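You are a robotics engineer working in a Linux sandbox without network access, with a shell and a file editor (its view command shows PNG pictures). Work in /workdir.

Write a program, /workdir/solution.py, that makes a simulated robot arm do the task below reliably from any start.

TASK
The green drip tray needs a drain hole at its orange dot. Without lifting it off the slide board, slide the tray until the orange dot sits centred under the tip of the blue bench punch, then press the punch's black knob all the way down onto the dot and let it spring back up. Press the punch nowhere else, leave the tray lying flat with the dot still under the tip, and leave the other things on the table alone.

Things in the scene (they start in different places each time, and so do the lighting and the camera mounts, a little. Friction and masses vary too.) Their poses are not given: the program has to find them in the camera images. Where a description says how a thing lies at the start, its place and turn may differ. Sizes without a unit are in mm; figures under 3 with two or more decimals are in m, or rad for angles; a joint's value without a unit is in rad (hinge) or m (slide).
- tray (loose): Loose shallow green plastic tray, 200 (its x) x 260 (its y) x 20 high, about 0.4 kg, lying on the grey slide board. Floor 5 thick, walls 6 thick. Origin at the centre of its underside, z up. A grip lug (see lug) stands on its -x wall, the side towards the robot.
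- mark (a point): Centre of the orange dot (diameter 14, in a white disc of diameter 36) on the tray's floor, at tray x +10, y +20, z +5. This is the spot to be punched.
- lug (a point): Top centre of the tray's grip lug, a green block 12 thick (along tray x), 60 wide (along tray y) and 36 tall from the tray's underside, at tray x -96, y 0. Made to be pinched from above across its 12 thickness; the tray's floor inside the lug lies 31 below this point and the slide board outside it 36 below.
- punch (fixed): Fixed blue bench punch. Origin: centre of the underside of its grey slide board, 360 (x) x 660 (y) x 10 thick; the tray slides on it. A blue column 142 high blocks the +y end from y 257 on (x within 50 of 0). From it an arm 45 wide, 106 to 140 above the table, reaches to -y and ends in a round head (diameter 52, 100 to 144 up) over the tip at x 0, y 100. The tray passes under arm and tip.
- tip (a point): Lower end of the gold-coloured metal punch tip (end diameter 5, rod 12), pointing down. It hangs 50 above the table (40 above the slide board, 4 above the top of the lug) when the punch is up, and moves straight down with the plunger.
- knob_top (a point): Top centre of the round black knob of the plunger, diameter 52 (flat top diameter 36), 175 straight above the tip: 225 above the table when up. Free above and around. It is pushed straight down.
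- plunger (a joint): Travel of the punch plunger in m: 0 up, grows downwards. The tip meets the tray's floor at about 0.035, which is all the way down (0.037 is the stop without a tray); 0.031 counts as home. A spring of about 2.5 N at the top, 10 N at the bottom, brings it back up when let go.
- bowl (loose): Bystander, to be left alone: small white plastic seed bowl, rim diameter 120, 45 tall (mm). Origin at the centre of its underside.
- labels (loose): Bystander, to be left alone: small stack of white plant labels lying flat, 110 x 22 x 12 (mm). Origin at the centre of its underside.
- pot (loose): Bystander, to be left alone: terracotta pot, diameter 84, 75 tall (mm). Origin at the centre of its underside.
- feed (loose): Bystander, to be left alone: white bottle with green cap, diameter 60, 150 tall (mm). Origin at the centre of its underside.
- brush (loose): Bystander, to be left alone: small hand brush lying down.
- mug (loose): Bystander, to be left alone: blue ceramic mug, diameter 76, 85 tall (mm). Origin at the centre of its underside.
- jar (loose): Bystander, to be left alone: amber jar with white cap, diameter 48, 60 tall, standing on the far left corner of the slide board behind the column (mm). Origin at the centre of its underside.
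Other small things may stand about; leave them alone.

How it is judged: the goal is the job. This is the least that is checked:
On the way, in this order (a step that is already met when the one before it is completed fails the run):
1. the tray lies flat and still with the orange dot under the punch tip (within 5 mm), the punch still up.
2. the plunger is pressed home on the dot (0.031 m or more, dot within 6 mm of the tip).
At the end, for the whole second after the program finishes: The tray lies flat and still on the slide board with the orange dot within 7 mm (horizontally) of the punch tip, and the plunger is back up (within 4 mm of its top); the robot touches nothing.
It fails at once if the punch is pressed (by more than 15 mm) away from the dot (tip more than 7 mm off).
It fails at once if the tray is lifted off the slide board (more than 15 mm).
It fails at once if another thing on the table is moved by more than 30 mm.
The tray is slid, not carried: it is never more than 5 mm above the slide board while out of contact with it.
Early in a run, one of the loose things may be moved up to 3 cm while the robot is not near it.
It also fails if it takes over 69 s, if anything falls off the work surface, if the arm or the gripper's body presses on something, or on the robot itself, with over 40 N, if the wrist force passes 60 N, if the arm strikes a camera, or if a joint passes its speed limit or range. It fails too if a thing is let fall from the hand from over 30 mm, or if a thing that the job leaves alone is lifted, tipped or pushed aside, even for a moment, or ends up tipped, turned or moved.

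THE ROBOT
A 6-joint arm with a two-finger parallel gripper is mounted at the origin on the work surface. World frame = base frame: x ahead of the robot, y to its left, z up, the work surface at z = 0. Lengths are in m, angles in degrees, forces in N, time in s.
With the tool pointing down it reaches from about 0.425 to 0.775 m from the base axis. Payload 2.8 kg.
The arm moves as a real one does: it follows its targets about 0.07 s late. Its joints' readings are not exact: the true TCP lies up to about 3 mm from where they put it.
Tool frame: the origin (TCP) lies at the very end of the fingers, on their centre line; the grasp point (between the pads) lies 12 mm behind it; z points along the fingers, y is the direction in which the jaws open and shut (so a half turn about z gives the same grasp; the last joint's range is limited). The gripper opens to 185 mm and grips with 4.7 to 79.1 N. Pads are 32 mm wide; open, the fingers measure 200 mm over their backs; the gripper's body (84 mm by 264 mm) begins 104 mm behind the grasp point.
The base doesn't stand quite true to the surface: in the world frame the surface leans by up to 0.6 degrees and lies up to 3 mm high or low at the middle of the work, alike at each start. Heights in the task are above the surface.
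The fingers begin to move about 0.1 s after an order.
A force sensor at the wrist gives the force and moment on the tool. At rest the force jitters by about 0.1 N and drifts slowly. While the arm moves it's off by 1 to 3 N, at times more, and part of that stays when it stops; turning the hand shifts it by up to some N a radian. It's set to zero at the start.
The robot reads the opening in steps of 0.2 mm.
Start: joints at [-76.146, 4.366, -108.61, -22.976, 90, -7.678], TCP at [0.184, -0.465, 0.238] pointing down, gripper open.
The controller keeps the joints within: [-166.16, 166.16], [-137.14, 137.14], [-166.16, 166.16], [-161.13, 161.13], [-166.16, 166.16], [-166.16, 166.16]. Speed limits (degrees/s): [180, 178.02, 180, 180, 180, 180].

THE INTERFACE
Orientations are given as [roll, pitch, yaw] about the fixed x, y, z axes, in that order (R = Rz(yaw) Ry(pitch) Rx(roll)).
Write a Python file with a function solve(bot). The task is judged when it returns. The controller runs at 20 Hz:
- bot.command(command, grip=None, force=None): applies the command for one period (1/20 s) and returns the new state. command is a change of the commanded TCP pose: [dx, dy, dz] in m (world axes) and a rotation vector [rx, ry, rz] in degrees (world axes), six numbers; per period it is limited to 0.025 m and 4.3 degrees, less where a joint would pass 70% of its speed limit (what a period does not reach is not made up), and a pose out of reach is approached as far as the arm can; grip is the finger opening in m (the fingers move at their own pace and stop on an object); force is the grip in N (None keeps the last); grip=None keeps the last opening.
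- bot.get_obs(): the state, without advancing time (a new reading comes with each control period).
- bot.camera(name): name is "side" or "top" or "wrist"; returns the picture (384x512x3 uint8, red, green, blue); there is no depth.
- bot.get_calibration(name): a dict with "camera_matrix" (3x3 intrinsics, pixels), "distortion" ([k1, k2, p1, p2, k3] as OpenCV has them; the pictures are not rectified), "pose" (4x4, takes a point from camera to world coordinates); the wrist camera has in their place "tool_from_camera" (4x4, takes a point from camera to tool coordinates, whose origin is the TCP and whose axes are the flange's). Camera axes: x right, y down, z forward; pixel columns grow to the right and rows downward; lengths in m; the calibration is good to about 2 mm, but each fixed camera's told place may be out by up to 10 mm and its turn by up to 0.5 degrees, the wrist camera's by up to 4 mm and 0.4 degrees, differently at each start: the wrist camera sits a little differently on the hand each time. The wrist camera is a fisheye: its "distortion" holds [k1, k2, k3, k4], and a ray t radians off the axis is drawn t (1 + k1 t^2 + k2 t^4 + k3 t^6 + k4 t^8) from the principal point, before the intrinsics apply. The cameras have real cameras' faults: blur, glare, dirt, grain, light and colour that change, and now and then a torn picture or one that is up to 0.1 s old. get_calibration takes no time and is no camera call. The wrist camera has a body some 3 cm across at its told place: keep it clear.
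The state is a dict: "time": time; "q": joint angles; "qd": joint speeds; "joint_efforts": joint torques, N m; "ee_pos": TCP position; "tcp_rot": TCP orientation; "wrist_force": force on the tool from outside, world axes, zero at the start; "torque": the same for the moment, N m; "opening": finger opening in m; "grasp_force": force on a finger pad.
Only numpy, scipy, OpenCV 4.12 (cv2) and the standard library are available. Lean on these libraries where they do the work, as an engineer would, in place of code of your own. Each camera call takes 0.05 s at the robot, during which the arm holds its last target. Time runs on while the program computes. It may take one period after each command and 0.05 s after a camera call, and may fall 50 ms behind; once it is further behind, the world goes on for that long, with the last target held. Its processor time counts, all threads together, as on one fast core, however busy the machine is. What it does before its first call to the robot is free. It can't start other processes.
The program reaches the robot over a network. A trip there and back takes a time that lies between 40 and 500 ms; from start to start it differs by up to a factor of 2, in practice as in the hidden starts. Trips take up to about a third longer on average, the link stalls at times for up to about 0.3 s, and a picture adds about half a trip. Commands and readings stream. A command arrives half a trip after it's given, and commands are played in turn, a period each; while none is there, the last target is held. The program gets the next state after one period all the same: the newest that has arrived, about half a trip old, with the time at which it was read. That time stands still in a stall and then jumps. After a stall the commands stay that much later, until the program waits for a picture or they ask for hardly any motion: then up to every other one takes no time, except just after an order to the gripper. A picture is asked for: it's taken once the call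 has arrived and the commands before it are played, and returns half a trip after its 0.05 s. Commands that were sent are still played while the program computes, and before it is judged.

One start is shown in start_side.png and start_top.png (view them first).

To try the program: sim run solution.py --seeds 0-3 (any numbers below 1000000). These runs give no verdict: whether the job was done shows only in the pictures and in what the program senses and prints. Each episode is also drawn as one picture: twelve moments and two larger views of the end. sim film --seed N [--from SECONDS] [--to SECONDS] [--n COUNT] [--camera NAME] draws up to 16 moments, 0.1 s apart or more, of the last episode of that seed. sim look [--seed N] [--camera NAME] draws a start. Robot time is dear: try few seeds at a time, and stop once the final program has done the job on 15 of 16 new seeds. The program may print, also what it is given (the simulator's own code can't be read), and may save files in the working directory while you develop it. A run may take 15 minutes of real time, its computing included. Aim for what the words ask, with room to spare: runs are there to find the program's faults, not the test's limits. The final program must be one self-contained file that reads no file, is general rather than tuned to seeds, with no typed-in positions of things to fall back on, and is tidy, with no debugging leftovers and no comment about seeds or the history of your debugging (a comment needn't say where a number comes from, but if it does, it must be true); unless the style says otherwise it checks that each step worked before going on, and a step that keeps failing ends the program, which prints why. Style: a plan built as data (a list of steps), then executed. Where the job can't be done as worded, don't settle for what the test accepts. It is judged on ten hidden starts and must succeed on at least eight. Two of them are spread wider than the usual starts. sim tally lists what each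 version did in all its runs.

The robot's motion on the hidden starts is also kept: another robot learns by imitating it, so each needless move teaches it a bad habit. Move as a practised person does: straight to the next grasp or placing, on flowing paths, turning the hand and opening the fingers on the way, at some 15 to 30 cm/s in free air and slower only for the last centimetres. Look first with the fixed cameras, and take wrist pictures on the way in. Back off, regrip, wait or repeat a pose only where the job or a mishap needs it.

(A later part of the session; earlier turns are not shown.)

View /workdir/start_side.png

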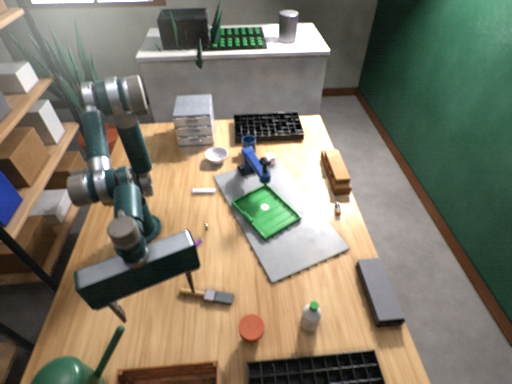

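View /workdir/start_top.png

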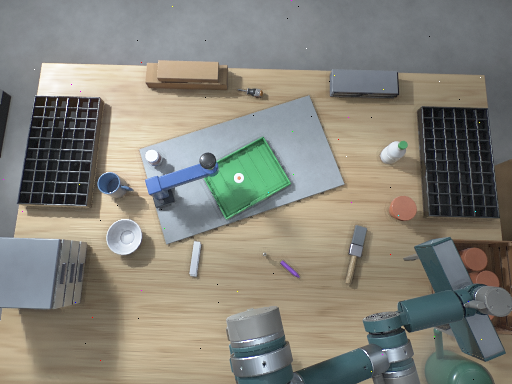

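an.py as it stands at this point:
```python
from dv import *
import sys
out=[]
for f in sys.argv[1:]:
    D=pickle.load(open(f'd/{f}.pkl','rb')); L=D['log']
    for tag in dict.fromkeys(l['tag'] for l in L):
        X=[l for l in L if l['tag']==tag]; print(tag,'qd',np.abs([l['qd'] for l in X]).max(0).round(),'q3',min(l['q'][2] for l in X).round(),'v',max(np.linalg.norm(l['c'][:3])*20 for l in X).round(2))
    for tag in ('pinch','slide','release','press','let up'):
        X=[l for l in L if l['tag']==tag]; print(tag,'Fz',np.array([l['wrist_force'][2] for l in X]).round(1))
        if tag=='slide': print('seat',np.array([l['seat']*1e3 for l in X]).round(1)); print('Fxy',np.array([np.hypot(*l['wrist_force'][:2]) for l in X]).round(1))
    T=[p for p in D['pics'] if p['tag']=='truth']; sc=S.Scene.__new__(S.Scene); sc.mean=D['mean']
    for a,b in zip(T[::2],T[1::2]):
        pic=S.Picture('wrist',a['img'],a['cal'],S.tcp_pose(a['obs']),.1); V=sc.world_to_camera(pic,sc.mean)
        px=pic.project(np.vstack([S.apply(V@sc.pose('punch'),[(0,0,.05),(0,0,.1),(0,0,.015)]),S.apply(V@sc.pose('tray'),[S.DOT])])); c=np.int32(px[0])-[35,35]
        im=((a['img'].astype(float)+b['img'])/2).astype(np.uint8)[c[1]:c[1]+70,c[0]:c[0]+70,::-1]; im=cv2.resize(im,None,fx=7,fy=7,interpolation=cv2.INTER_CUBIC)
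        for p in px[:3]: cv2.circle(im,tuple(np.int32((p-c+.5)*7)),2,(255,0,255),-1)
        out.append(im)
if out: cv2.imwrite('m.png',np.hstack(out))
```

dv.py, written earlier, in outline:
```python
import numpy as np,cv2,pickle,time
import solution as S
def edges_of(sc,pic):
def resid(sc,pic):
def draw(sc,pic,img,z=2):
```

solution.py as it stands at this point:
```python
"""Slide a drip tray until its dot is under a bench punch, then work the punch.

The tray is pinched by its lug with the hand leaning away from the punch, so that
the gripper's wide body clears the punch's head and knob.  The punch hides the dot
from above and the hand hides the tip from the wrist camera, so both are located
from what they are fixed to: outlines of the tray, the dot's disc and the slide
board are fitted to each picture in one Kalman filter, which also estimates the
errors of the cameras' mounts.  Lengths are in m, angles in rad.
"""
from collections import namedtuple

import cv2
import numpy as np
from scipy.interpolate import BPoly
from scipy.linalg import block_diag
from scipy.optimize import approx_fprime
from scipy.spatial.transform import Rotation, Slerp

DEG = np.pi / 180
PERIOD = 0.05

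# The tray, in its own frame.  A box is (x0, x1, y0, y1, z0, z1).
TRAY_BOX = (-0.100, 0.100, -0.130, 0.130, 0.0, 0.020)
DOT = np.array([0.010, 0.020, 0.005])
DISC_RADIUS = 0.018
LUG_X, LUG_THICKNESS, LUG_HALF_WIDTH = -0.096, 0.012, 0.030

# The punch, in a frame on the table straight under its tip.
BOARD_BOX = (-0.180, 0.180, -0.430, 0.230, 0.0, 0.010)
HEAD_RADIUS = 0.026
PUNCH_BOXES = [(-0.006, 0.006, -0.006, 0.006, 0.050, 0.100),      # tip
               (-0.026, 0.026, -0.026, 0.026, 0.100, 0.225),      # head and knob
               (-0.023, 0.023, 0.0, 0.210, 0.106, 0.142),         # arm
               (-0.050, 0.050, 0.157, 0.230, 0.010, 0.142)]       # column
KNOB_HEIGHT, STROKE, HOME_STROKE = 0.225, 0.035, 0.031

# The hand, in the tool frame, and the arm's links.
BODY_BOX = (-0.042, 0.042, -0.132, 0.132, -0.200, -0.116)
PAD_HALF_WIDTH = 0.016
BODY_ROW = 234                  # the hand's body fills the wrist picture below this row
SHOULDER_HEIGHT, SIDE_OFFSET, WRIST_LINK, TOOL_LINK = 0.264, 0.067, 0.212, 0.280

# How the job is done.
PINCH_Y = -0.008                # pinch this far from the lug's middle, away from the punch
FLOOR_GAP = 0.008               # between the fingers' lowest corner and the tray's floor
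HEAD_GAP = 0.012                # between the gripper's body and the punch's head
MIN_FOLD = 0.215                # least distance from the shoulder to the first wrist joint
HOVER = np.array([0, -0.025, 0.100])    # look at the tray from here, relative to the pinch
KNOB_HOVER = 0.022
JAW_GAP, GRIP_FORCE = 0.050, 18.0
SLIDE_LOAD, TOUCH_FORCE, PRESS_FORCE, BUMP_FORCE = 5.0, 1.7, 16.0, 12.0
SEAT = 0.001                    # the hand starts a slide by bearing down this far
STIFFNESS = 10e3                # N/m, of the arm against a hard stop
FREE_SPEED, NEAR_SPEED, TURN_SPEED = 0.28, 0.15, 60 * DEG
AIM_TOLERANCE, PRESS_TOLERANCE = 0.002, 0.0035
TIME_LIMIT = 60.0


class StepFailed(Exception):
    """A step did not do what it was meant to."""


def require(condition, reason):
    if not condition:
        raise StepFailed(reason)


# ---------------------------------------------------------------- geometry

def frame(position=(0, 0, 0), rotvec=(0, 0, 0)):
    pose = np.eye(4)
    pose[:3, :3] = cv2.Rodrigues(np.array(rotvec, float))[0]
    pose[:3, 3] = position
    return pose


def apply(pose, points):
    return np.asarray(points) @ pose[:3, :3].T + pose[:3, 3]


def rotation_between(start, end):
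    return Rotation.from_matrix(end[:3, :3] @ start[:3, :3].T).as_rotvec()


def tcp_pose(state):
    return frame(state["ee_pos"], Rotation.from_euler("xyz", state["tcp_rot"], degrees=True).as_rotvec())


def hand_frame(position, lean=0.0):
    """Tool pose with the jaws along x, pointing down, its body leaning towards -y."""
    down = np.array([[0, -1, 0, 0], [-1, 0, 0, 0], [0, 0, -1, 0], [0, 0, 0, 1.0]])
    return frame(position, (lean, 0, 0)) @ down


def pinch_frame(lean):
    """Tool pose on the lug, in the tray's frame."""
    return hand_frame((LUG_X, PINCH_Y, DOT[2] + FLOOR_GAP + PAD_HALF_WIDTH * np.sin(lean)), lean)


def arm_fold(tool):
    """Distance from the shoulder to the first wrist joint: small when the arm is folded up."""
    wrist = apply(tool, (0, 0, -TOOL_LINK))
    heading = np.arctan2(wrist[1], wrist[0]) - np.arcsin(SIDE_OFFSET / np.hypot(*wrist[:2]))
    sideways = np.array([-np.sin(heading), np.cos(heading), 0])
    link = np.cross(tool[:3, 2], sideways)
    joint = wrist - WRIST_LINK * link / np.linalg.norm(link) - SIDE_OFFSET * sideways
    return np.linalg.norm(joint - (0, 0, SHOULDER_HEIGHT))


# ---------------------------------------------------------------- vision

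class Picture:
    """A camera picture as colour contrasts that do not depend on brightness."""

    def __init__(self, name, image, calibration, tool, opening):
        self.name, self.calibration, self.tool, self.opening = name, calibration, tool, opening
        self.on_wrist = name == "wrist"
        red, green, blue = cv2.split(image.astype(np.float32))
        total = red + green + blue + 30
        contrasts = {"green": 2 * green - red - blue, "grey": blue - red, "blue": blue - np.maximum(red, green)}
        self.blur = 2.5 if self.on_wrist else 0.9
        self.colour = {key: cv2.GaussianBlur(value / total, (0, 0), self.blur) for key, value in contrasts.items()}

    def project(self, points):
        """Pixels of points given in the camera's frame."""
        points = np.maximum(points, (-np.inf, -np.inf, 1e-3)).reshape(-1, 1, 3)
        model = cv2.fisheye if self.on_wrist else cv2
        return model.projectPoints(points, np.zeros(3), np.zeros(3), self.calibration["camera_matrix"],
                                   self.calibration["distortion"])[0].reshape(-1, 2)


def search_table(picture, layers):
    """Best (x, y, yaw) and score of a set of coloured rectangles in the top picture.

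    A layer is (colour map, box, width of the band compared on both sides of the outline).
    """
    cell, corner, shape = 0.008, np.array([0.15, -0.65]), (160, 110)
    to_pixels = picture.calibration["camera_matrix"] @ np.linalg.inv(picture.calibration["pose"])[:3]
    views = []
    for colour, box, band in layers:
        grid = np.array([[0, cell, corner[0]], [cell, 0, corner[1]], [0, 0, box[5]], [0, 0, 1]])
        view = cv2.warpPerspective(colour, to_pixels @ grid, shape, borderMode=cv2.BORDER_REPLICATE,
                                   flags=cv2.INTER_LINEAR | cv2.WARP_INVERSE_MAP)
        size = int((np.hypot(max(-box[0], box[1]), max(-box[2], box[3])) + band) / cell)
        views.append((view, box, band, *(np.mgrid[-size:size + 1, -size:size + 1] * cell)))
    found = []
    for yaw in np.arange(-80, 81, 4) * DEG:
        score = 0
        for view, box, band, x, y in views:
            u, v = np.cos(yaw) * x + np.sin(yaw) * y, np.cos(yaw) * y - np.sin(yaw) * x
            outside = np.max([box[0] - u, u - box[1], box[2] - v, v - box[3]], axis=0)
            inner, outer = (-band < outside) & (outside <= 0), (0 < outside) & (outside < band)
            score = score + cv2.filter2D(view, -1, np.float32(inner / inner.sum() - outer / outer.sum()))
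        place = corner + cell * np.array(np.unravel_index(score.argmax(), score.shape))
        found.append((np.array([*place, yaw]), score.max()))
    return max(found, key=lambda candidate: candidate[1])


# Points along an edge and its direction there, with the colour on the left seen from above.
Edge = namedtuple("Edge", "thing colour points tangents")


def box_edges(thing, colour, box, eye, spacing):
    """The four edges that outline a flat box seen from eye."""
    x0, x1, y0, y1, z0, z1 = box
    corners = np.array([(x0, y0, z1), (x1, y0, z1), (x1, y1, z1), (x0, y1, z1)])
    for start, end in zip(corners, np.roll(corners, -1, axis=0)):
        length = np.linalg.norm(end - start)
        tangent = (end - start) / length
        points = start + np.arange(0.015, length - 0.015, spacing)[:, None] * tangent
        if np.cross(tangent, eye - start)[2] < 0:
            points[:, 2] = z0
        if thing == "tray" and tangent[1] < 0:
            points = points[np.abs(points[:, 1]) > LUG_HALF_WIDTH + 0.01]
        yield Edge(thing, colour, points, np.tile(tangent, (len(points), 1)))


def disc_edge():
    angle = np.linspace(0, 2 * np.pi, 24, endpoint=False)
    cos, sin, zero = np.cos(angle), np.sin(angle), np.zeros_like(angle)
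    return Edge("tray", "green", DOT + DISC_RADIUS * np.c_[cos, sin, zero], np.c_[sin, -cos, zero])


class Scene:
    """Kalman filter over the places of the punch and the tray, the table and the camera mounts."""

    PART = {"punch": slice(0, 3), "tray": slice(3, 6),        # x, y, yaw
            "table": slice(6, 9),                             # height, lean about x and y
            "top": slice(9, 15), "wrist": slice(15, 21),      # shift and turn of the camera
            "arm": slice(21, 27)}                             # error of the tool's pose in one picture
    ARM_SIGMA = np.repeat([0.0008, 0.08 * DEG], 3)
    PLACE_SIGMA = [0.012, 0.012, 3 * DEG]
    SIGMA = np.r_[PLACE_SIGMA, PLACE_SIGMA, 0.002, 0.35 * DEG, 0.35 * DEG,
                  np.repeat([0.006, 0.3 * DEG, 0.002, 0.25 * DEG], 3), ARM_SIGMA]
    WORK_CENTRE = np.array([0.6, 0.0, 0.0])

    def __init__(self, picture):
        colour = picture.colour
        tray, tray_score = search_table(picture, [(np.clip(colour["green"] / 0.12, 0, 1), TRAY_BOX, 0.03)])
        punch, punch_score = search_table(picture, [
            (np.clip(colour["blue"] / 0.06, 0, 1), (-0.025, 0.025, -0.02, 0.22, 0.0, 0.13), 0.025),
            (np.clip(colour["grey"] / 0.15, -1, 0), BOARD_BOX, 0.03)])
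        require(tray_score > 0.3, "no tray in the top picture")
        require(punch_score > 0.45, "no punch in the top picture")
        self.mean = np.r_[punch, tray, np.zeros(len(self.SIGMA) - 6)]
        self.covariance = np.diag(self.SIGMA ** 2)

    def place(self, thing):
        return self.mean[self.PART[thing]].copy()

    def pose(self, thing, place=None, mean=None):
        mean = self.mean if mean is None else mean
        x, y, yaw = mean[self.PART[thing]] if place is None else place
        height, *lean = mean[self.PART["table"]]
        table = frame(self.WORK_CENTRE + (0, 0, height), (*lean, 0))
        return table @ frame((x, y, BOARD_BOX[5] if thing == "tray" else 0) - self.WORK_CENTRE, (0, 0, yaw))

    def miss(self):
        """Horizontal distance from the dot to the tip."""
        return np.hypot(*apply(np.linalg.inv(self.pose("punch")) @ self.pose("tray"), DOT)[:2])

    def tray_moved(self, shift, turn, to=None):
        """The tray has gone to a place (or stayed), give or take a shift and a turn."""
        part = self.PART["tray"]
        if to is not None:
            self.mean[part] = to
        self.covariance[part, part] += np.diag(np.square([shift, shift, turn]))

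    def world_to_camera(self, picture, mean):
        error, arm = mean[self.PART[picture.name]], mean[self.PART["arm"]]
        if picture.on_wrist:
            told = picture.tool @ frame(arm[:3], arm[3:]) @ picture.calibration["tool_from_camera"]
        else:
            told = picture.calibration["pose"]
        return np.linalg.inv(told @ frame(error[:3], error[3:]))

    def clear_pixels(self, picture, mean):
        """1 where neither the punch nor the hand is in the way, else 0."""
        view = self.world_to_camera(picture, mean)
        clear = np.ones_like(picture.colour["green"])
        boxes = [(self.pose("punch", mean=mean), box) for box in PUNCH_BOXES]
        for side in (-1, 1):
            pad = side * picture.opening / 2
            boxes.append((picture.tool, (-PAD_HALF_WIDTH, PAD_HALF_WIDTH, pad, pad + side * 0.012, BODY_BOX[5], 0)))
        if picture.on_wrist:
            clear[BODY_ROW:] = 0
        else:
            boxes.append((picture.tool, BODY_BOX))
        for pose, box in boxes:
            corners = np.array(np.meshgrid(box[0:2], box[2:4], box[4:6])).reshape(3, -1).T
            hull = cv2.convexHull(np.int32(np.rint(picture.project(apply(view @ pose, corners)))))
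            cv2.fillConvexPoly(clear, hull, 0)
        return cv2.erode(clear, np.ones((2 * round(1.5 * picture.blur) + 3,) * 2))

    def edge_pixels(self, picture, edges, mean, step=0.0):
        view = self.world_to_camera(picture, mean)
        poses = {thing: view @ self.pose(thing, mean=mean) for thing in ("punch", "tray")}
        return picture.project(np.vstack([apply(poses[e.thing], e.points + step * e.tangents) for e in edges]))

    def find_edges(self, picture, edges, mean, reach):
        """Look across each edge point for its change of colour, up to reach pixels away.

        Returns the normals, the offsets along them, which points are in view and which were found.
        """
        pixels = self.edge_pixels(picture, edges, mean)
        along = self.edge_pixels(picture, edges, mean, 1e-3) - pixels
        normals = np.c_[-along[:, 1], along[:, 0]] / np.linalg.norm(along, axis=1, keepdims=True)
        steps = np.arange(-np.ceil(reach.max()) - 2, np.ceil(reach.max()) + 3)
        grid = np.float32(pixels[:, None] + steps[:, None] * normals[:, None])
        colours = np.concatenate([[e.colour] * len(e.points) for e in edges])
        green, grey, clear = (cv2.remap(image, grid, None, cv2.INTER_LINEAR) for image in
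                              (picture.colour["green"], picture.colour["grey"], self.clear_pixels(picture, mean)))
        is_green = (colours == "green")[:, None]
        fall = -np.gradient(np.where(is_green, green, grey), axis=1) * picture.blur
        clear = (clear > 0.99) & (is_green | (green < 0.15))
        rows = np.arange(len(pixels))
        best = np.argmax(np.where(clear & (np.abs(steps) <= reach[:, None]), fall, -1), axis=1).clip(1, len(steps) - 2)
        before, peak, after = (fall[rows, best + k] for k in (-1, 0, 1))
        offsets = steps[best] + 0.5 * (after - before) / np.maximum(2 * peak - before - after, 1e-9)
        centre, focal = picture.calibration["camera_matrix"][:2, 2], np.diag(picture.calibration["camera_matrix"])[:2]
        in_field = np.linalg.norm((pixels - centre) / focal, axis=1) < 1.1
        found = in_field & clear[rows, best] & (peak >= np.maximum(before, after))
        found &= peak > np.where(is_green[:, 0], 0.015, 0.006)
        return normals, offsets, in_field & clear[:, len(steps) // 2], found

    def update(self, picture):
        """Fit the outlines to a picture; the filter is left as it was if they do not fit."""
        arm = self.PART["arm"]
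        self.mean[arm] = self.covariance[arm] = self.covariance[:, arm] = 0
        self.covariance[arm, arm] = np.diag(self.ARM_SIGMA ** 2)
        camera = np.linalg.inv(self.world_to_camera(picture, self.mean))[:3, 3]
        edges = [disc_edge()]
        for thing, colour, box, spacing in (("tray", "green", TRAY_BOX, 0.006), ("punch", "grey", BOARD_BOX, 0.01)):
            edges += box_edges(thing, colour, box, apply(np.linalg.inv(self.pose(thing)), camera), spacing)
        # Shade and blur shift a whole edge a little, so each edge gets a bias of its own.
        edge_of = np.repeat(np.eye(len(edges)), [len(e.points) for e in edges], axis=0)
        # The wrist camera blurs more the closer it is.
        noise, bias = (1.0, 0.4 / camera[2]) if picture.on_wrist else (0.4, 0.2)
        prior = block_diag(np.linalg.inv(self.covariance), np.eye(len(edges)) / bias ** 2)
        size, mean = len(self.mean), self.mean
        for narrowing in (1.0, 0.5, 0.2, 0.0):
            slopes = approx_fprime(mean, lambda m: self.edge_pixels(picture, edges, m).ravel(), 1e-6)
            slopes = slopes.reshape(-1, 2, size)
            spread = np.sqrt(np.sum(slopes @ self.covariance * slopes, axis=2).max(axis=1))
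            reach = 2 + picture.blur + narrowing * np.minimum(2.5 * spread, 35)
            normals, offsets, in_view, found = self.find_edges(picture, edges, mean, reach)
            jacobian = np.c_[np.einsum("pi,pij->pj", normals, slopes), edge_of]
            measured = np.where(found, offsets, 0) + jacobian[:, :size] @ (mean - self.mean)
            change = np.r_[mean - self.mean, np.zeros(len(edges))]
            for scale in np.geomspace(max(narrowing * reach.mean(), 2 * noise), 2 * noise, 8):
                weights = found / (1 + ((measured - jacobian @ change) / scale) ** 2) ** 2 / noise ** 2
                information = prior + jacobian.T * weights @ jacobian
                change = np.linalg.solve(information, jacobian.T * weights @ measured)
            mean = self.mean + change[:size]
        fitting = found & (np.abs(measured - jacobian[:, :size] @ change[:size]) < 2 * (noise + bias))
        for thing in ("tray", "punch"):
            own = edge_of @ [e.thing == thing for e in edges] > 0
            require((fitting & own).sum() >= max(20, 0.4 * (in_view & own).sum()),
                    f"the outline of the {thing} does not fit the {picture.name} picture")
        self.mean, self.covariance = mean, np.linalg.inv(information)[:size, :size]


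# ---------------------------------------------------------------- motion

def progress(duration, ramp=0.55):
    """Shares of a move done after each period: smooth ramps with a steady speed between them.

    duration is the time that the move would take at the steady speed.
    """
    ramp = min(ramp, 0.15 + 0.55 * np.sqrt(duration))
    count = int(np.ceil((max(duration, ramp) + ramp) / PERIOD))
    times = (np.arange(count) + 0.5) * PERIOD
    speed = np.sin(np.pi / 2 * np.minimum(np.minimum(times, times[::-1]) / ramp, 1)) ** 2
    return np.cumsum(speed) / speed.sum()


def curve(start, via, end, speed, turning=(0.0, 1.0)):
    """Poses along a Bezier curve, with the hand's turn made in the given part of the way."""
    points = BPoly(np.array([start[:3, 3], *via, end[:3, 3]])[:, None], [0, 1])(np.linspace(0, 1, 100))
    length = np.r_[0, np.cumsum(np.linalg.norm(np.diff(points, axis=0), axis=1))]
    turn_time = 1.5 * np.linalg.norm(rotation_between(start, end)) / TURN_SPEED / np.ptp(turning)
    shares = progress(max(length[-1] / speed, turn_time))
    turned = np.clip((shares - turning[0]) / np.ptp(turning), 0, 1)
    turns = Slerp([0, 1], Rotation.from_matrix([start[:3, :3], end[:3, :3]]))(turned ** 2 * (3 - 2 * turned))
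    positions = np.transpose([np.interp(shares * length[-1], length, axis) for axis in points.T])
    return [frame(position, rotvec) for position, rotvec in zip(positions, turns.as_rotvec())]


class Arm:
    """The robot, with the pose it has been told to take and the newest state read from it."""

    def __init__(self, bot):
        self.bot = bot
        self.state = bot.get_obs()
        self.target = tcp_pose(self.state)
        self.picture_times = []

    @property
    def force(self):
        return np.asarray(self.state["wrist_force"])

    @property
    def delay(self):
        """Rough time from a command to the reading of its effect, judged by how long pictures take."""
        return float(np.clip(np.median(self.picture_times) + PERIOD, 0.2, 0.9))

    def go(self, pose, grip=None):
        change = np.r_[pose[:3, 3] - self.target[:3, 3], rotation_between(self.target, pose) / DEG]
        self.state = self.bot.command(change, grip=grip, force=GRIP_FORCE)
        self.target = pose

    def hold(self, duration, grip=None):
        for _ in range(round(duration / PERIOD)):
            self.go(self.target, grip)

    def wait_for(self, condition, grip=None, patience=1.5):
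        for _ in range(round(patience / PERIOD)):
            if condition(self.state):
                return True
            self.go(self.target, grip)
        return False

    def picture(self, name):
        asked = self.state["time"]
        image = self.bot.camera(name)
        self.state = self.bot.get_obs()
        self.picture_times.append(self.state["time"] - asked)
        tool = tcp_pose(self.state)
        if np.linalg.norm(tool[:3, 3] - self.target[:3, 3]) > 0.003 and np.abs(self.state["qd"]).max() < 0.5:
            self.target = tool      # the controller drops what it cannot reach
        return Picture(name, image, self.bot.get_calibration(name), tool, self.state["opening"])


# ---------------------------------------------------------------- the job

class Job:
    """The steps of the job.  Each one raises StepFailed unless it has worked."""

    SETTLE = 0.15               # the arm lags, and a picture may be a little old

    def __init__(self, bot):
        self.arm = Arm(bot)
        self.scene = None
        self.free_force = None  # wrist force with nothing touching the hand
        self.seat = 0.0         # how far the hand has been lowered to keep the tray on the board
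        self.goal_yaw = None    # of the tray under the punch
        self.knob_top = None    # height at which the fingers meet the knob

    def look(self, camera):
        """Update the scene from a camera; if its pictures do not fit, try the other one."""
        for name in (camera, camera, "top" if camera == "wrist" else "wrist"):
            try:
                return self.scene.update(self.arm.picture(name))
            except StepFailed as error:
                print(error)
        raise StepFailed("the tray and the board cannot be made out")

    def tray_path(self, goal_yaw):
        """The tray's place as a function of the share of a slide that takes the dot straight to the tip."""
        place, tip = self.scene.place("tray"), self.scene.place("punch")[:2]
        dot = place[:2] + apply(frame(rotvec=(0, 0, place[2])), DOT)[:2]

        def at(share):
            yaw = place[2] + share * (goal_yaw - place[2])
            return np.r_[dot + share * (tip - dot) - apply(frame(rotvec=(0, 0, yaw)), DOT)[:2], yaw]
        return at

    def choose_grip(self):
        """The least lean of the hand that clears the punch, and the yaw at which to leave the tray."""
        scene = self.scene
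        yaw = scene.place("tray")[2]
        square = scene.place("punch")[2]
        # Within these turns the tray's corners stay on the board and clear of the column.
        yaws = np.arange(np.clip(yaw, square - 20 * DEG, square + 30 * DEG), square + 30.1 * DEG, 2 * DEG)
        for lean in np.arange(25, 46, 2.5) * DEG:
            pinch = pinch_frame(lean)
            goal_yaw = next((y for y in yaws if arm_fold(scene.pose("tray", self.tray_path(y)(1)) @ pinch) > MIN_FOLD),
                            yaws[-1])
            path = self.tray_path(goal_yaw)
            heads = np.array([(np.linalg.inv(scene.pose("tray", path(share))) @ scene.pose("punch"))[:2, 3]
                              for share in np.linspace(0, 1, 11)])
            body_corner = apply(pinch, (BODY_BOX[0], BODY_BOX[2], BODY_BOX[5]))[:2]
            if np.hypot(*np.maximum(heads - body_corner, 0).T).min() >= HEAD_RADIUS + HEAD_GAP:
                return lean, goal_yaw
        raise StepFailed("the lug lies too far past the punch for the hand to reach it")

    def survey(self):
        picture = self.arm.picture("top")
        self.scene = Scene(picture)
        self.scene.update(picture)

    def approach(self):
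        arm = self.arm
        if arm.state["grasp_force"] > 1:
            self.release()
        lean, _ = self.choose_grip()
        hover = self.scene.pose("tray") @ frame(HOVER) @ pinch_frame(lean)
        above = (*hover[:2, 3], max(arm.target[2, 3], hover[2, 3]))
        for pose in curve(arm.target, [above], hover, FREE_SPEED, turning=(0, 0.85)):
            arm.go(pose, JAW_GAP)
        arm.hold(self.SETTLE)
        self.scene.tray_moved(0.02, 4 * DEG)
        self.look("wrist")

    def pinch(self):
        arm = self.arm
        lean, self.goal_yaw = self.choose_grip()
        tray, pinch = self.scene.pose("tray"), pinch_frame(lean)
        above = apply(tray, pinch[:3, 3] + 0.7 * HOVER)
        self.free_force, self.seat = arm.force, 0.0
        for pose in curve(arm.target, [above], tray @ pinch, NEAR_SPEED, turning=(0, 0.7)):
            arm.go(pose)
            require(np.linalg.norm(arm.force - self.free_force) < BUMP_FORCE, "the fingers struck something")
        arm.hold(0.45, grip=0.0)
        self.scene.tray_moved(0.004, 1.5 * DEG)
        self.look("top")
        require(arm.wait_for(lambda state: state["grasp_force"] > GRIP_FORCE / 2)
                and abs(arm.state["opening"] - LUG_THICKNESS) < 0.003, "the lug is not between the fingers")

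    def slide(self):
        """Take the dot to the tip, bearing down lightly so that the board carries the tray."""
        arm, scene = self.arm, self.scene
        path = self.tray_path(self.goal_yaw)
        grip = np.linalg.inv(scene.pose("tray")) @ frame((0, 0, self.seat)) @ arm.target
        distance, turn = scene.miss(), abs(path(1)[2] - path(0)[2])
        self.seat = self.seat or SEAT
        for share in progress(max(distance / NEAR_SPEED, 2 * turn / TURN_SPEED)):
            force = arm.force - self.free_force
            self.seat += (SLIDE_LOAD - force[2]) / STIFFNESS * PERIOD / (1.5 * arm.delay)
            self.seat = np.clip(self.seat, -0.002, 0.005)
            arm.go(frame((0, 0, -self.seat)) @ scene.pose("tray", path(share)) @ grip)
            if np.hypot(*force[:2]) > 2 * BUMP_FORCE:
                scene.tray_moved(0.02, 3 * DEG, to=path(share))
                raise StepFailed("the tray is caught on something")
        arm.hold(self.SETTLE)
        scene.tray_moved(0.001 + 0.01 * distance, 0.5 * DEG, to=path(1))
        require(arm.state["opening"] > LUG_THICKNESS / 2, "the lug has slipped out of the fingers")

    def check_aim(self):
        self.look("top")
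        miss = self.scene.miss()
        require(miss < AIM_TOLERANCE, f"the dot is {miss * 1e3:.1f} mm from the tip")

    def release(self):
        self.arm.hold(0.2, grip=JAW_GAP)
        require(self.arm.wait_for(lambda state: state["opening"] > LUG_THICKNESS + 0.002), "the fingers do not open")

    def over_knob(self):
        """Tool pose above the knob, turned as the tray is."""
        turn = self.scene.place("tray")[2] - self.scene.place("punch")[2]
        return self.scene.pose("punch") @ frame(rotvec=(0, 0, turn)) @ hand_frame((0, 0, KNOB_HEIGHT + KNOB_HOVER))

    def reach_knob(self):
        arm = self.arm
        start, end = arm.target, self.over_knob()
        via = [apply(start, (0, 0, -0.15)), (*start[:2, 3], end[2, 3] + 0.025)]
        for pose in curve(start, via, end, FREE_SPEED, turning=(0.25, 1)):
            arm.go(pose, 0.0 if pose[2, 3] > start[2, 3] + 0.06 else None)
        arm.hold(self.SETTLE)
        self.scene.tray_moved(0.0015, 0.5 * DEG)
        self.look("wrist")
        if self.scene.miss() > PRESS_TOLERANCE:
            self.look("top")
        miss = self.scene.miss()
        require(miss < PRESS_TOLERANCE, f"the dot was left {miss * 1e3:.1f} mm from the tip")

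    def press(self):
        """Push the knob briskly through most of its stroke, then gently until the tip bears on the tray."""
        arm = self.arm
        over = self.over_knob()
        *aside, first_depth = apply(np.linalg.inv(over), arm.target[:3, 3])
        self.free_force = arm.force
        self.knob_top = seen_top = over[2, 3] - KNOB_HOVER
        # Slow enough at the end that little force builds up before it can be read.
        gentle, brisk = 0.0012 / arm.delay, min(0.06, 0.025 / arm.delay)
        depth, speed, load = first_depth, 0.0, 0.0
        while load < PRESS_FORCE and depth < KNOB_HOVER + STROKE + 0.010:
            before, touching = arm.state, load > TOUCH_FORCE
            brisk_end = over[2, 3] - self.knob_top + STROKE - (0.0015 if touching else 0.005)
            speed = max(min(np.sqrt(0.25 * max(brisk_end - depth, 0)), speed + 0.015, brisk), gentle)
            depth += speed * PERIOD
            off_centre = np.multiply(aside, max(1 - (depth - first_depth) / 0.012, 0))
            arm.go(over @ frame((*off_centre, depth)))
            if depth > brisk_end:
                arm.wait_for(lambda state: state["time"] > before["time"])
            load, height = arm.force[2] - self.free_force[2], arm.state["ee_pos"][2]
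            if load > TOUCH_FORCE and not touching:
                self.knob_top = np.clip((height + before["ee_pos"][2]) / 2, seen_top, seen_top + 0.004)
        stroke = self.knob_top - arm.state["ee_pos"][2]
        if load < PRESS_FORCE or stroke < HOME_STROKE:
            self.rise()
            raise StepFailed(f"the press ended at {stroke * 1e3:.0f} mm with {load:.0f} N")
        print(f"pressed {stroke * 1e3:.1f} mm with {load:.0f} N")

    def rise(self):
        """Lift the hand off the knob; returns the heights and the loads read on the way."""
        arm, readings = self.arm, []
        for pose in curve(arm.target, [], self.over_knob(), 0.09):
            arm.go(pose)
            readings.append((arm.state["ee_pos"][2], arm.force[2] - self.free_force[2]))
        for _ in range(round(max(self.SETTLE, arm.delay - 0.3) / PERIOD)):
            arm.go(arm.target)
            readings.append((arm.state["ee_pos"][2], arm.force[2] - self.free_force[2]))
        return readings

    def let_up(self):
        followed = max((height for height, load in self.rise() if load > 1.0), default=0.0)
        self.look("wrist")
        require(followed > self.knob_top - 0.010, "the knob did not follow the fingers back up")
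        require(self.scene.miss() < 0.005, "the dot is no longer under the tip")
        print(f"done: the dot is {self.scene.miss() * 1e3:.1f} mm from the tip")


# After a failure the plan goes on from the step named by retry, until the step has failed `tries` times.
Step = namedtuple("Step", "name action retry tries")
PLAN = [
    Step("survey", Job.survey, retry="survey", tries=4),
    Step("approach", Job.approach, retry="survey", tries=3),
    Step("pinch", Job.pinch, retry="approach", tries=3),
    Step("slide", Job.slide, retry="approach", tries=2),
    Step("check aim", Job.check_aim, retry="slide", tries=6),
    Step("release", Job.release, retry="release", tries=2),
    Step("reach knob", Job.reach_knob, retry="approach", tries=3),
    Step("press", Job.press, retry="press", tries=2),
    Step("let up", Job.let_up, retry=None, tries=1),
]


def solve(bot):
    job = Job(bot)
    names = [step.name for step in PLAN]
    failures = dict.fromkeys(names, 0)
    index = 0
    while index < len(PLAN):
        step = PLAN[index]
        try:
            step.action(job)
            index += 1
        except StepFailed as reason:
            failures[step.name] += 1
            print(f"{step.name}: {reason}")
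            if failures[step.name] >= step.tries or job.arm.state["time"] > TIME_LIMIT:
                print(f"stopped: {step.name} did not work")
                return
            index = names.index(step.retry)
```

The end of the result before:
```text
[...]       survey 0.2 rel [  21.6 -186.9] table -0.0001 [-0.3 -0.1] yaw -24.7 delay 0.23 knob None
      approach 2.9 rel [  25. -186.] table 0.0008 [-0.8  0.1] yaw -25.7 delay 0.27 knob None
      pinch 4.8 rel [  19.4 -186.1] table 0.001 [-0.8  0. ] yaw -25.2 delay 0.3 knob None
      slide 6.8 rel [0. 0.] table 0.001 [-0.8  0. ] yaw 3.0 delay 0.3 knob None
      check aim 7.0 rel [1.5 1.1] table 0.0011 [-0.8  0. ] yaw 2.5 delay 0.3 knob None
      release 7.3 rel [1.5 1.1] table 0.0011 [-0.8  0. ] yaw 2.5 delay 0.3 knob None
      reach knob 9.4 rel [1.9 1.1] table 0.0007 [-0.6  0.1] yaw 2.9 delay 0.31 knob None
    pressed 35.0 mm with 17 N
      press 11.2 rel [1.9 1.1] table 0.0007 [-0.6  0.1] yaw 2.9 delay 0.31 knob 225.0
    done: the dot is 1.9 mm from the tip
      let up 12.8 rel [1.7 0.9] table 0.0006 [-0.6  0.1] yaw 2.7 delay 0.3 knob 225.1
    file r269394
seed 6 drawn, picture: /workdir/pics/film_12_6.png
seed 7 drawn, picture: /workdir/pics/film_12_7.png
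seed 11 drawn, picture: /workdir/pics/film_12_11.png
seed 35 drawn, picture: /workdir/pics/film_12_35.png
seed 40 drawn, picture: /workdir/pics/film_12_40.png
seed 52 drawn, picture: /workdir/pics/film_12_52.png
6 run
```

```bash
cd /workdir; python3 an.py r277307 r248376 r269394 r260908 r227776 r238794| grep -A1 -E '^slide Fz|^reach|^approach' | grep -v -E '^(--|seat|press|pinch)'; cat > t4.py <<'E'
from dv import *
import glob
out=[]
for f in sorted(glob.glob('d/r*.pkl')):
    D=pickle.load(open(f,'rb')); p=[p for p in D['pics'] if p['tag']=='approach'][0]
    for sig in (.02,.001):
        sc=S.Scene.__new__(S.Scene); sc.mean,sc.covariance=[a.copy() for a in p['prior']]; sc.tray_moved(0,0); sc.covariance[3:6,3:6]-=np.diag([.02**2-sig**2]*2+[(4*S.DEG)**2*(1-sig/.02)])
        pic=S.Picture(p['name'],p['img'],p['cal'],S.tcp_pose(p['obs']),p['obs']['opening']); r0=rel(sc); sc.update(pic)
        print(f,sig,rel(sc)-r0,'tray',sc.mean[3:5]*1e3,'punch',sc.mean[:2]*1e3,'z',np.array([sc.pose('tray')[2,3]*1e3]),*resid(sc,pic))
    out.append(draw(sc,pic,p['img'])[60:520,200:700])
cv2.imwrite('m.png',np.vstack([np.hstack(out[:4]),np.hstack(out[4:8])]))
E
python3 t4.py
```

View /workdir/m.png

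```text
approach qd [32. 45. 27. 63. 22. 74.] q3 -141.0 v 0.25
reach knob qd [ 22.  69. 107. 126.  39.  16.] q3 -137.0 v 0.28
slide Fz [-1.8 -1.6 -2.2 -2.5 -2.5 -1.8 -1.7 -0.6  0.   0.4  1.3  2.1  2.8  3.2  4.6  6.6  7.   9.4 11.7 12.5  8.2  3.4  4.8  4.7  5.1  4.9  4.9  5.1  5.4  5.4  5.   5.1  5.2  5.3  5.5  6.3  5.1  4.1  4.3
  4.5  4.6  4.9  4.6  5.4  5.7  6.4]
approach qd [38. 52. 24. 72. 22. 66.] q3 -143.0 v 0.28
reach knob qd [43. 70. 83. 92. 55. 41.] q3 -143.0 v 0.28
slide Fz [-1.2 -1.2 -1.2 -1.6 -2.5 -2.7 -1.7  4.1  4.   2.5  2.5  2.7  2.6  1.6  1.4  1.2  1.1  2.   2.6  4.4  3.6  3.8  5.2  6.   6.6  8.1]
approach qd [26. 24. 31. 59. 27. 65.] q3 -129.0 v 0.27
reach knob qd [48. 48. 39. 81. 38. 50.] q3 -143.0 v 0.27
slide Fz [ 1.2  1.2  1.2 -2.2 -1.9 -2.1  3.4 10.1 13.5  6.7  8.1  9.1  8.8  8.8  8.2  8.1  8.6  8.4  8.4  8.3  8.5  8.9  8.7  9.   9.8  9.3 10.1 10.6  9.9 10.   9.8  9.4  9.6 10.5 10.5 10.5 10.6 10.6 10.1]
approach qd [32. 42. 65. 49. 11. 28.] q3 -109.0 v 0.28
reach knob qd [37. 33. 34. 52. 28. 38.] q3 -103.0 v 0.27
slide Fz [-0.5 -0.2 -0.3  6.4  6.  16.3 26.4 20.1 19.4 19.5 18.4 16.8 15.5 15.6 14.7 13.  12.3 10.7 10.7 10.3  9.9  9.5  8.8  8.4  6.8  7.6  6.9  6.8  5.9  6.9  6.8  5.4  5.   4.3  4.   4.1  4.6  4.4  4.3
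  4.6  5.   5.1  5.1  5.5]
approach qd [30. 31. 15. 47. 20. 44.] q3 -119.0 v 0.28
reach knob qd [36. 51. 72. 73. 45. 36.] q3 -134.0 v 0.28
slide Fz [-1.1 -1.1 -1.1 -1.1 -1.6  0.4  4.5 10.2 12.9 12.2 12.  12.4 11.8 12.3 12.4 12.  11.7 11.6 11.1 10.1  9. ]
approach qd [30. 26. 16. 39. 17. 32.] q3 -115.0 v 0.28
reach knob qd [39. 39. 53. 64. 42. 39.] q3 -127.0 v 0.27
slide Fz [ 0.7  0.7  0.8 -1.1  1.   2.1  5.3 10.4 16.2 17.2 16.5 16.2 15.1 14.3 13.5 13.4 12.7 12.5 12.8 13.1 12.  11.2 10.9  9.7  8.2]
d/r227776.pkl 0.02 [ 1.09 -0.93] tray [626.    77.84] punch [596.99 116.  ] z [9.3] [-0.84 -0.1  -1.85   nan -0.08   nan -0.14   nan -0.08] [1.02, 1.0]
d/r227776.pkl 0.001 [ 0.26 -0.12] tray [625.62  77.99] punch [597.36 115.27] z [9.32] [-0.84 -0.14 -1.77   nan -0.27   nan -0.26   nan  0.15] [1.02, 1.0]
d/r231959.pkl 0.02 [ 0.75 -2.67] tray [681.25   6.03] punch [578.53 155.92] z [10.13] [-1.36 -0.4  -0.65   nan  1.5   1.25 -0.31   nan -0.27] [0.98, 1.0]
d/r231959.pkl 0.001 [ 0.14 -0.26] tray [680.99   6.83] punch [579.69 154.69] z [9.93] [-1.38 -0.18 -0.55   nan  1.56  0.46 -0.47   nan  0.14] [0.98, 1.0]
d/r238794.pkl 0.02 [ 1.53 -0.88] tray [597.61 111.27] punch [560.56 196.42] z [8.17] [-1.27 -0.13 -2.14 -1.26  0.37  0.41  0.11   nan -0.8 ] [1.01, 1.0]
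d/r238794.pkl 0.001 [ 0.4  -0.17] tray [597.33 111.33] punch [561.52 196.  ] z [8.18] [-1.18 -0.11 -2.08 -1.28  0.37  0.18 -0.18   nan -0.34] [1.02, 1.0]
d/r248376.pkl 0.02 [0.74 7.43] tray [590.6   44.01] punch [579.41  67.86] z [8.24] [-1.79 -0.67 -1.97   nan -1.73   nan -0.25   nan -0.73] [0.98, 1.0]
d/r248376.pkl 0.001 [0.07 0.06] tray [589.64  42.68] punch [581.56  73.26] z [8.57] [-1.72 -1.05 -2.19   nan -1.79   nan -0.54   nan -0.61] [1.0, 1.01]
d/r259442.pkl 0.02 [0.01 2.23] tray [ 564.15 -119.86] punch [583.12  89.39] z [11.24] [-1.27 -0.17 -1.74   nan -0.45  0.5  -0.22   nan  0.15] [0.98, 1.0]
d/r259442.pkl 0.001 [0.06 0.11] tray [ 563.86 -121.01] punch [583.12  90.34] z [11.56] [-1.25 -0.48 -1.94   nan -0.43  1.01 -0.37   nan -0.08] [1.0, 1.0]
d/r260908.pkl 0.02 [-2.16  0.88] tray [ 641.33 -241.72] punch [607.22  -0.62] z [10.61] [-2.03 -0.28 -0.94 -1.57 -0.28 -0.02 -1.19   nan -0.29] [0.98, 0.92]
d/r260908.pkl 0.001 [-0.17  0.03] tray [ 641.74 -242.21] punch [605.58  -0.42] z [10.56] [-1.91 -0.52 -0.94 -1.54 -0.33  0.15 -0.64   nan -1.05] [0.97, 0.92]
d/r269394.pkl 0.02 [3.33 0.95] tray [ 512.86 -181.73] punch [496.01  16.4 ] z [13.45] [-1.26 -0.09 -0.73 -2.6  -0.44 -0.58 -0.51   nan -2.18] [1.08, 1.0]
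d/r269394.pkl 0.001 [ 0.6  -0.46] tray [ 511.49 -182.81] punch [497.4   16.92] z [14.04] [-1.25 -0.63 -0.78 -2.67 -0.84 -0.46 -1.17   nan -1.37] [1.08, 1.01]
d/r277307.pkl 0.02 [2.27 1.52] tray [586.32 -96.98] punch [627.01 140.01] z [9.92] [-0.85 -0.34 -0.33   nan  0.21 -0.2   0.12   nan -0.89] [1.03, 0.97]
d/r277307.pkl 0.001 [0.38 0.01] tray [584.94 -97.52] punch [627.81 140.62] z [10.38] [-0.83 -0.81 -0.42   nan -0.11  0.06 -0.34   nan -0.45] [1.03, 0.98]
```

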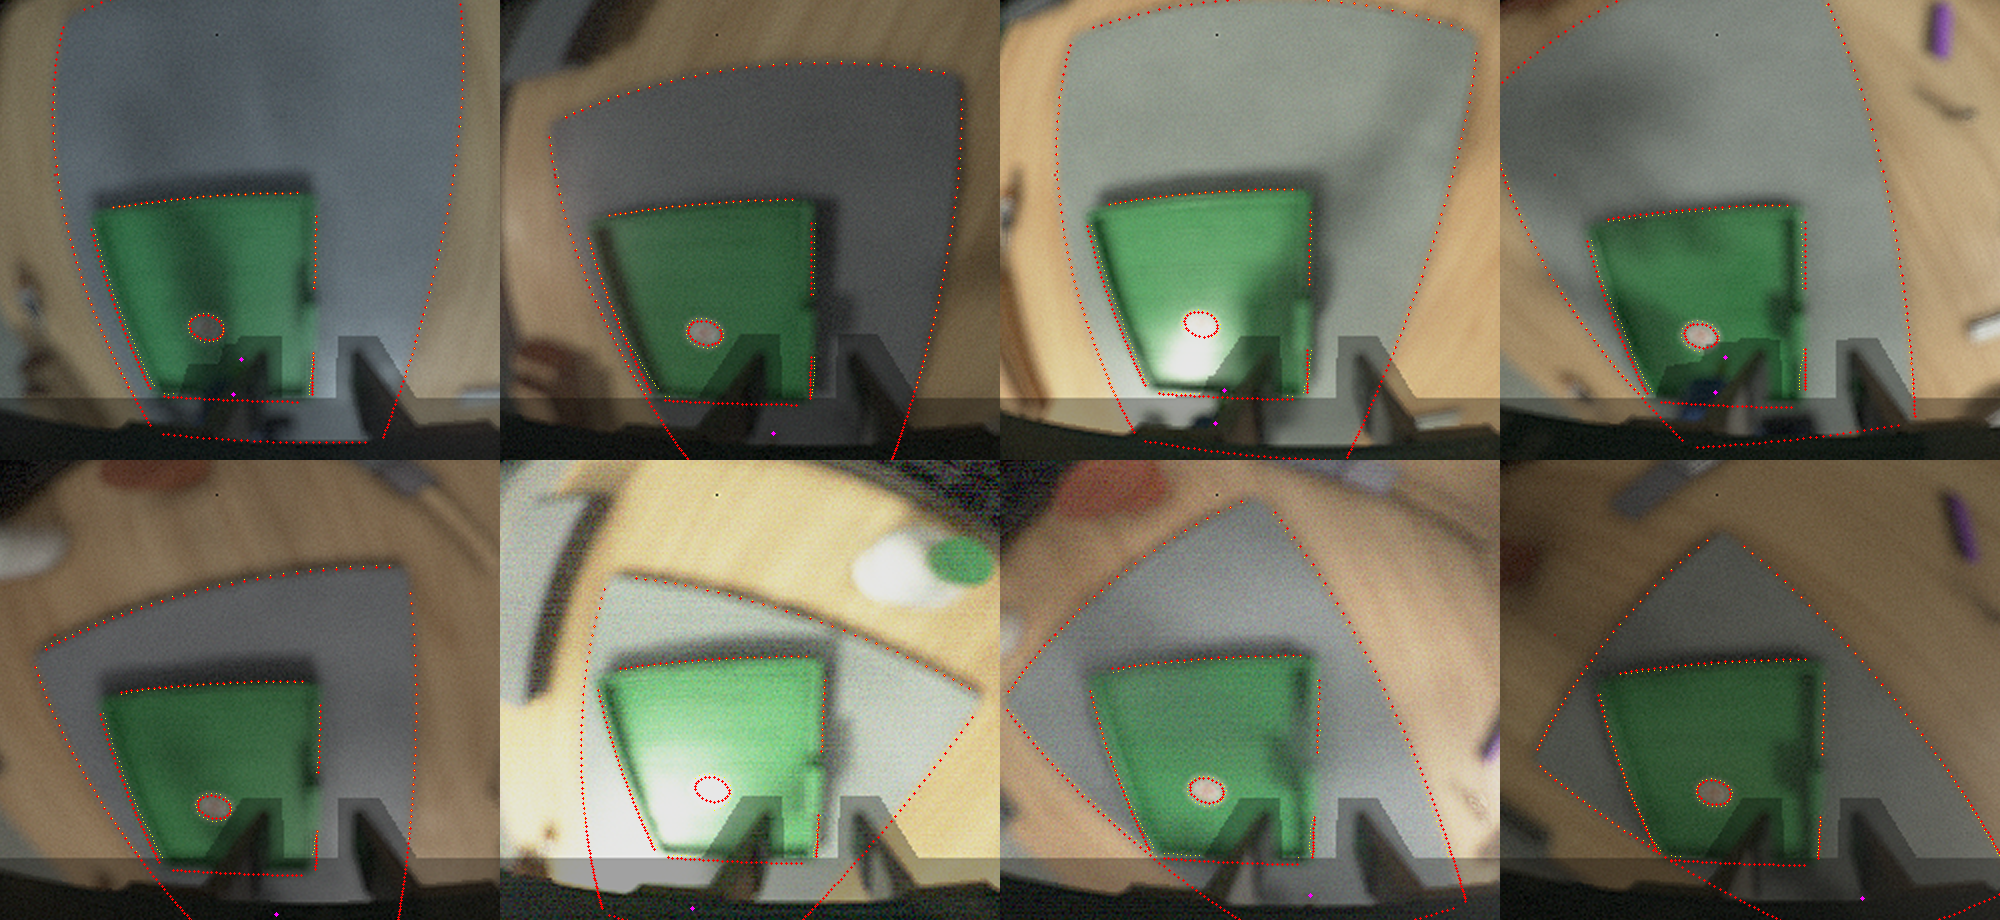

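```bash
cd /workdir; python3 - <<'E'
s=open('solution.py').read()
def rep(a,b):
    global s
    assert s.count(a)==1,a
    s=s.replace(a,b)
rep("HOVER = np.array([0, -0.025, 0.100])    # look at the tray from here, relative to the pinch","HOVER = 0.100                   # look at the tray from this far above the pinch\nCLOSE_BY = 0.060                # a dot this near the tip leaves the hand little room")
rep("SEAT = 0.001                    #","SEAT = 0.0008                   #")
rep("FREE_SPEED, NEAR_SPEED, TURN_SPEED = 0.28, 0.15, 60 * DEG","FREE_SPEED, RETREAT_SPEED, NEAR_SPEED, RISE_SPEED, TURN_SPEED = 0.28, 0.22, 0.15, 0.09, 60 * DEG")
rep("end, FREE_SPEED, turning=(0.25, 1)","end, RETREAT_SPEED, turning=(0.25, 1)")
rep("self.over_knob(), 0.09)","self.over_knob(), RISE_SPEED)")
rep("seen_top + 0.004","seen_top + 0.006")
rep('''    def survey(self):''','''    def over_lug(self, lean, height):
        """Tool pose on the way down to the lug: along the fingers beside the punch, steeper elsewhere."""
        slant = lean if self.scene.miss() < CLOSE_BY else lean / 2
        return self.scene.pose("tray") @ frame((0, -height * np.tan(slant), height)) @ pinch_frame(lean)

    def survey(self):''')
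rep('self.scene.pose("tray") @ frame(HOVER) @ pinch_frame(lean)','self.over_lug(lean, HOVER)')
rep('''        self.scene.tray_moved(0.02, 4 * DEG)
        self.look("wrist")
''','''        self.scene.tray_moved(0.02, 4 * DEG)        # it may have been nudged since the survey
        self.look("wrist")
        if self.scene.miss() < CLOSE_BY:
            self.look("top")                        # the better view of the room beside the punch
''')
rep('''        tray, pinch = self.scene.pose("tray"), pinch_frame(lean)
        above = apply(tray, pinch[:3, 3] + 0.7 * HOVER)
''','''        above, pinch = self.over_lug(lean, 0.7 * HOVER)[:3, 3], self.over_lug(lean, 0)
''')
rep("[above], tray @ pinch,","[above], pinch,")
open('solution.py','w').write(s)
E
sim run solution.py --seeds 40,1000-1005
```

```text
seed 40: ran (14.07 s, 0.22 s of it while the program computed)
  peaks (forces smoothed over 0.04 s; joint_speed as a share of its limit): {'wrist_N': 29.46, 'joint_speed': 0.42}
  printed:
    pressed 34.0 mm with 17 N
    done: the dot is 1.3 mm from the tip
seed 1000: ran (14.52 s, 0.22 s of it while the program computed)
  peaks (forces smoothed over 0.04 s; joint_speed as a share of its limit): {'wrist_N': 27.75, 'joint_speed': 0.26}
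  printed:
    pressed 34.2 mm with 16 N
    done: the dot is 1.5 mm from the tip
seed 1001: ran (16.08 s, 0.23 s of it while the program computed)
  peaks (forces smoothed over 0.04 s; joint_speed as a share of its limit): {'wrist_N': 29.4, 'joint_speed': 0.36}
  printed:
    pressed 36.2 mm with 17 N
    done: the dot is 1.6 mm from the tip
seed 1002: ran (14.77 s, 0.22 s of it while the program computed)
  peaks (forces smoothed over 0.04 s; joint_speed as a share of its limit): {'wrist_N': 28.57, 'joint_speed': 0.38}
  printed:
    pressed 35.6 mm with 17 N
    done: the dot is 1.3 mm from the tip
seed 1003: ran (15.2 s, 0.21 s of it while the program computed)
  peaks (forces smoothed over 0.04 s; joint_speed as a share of its limit): {'wrist_N': 30.08, 'joint_speed': 0.32}
  printed:
    pressed 36.6 mm with 17 N
    done: the dot is 0.5 mm from the tip
seed 1004: ran (15.3 s, 0.23 s of it while the program computed)
  peaks (forces smoothed over 0.04 s; joint_speed as a share of its limit): {'wrist_N': 28.28, 'joint_speed': 0.32}
  printed:
    pressed 36.5 mm with 16 N
    done: the dot is 0.7 mm from the tip
seed 1005: ran (15.11 s, 0.22 s of it while the program computed)
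  peaks (forces smoothed over 0.04 s; joint_speed as a share of its limit): {'wrist_N': 29.57, 'joint_speed': 0.38}
  printed:
    pressed 35.3 mm with 16 N
    done: the dot is 0.2 mm from the tip
seed 40 drawn, picture: /workdir/pics/film_19_40.png
seed 1000 drawn, picture: /workdir/pics/film_19_1000.png
seed 1001 drawn, picture: /workdir/pics/film_19_1001.png
seed 1002 drawn, picture: /workdir/pics/film_19_1002.png
seed 1003 drawn, picture: /workdir/pics/film_19_1003.png
seed 1004 drawn, picture: /workdir/pics/film_19_1004.png
seed 1005 drawn, picture: /workdir/pics/film_19_1005.png
7 run
```

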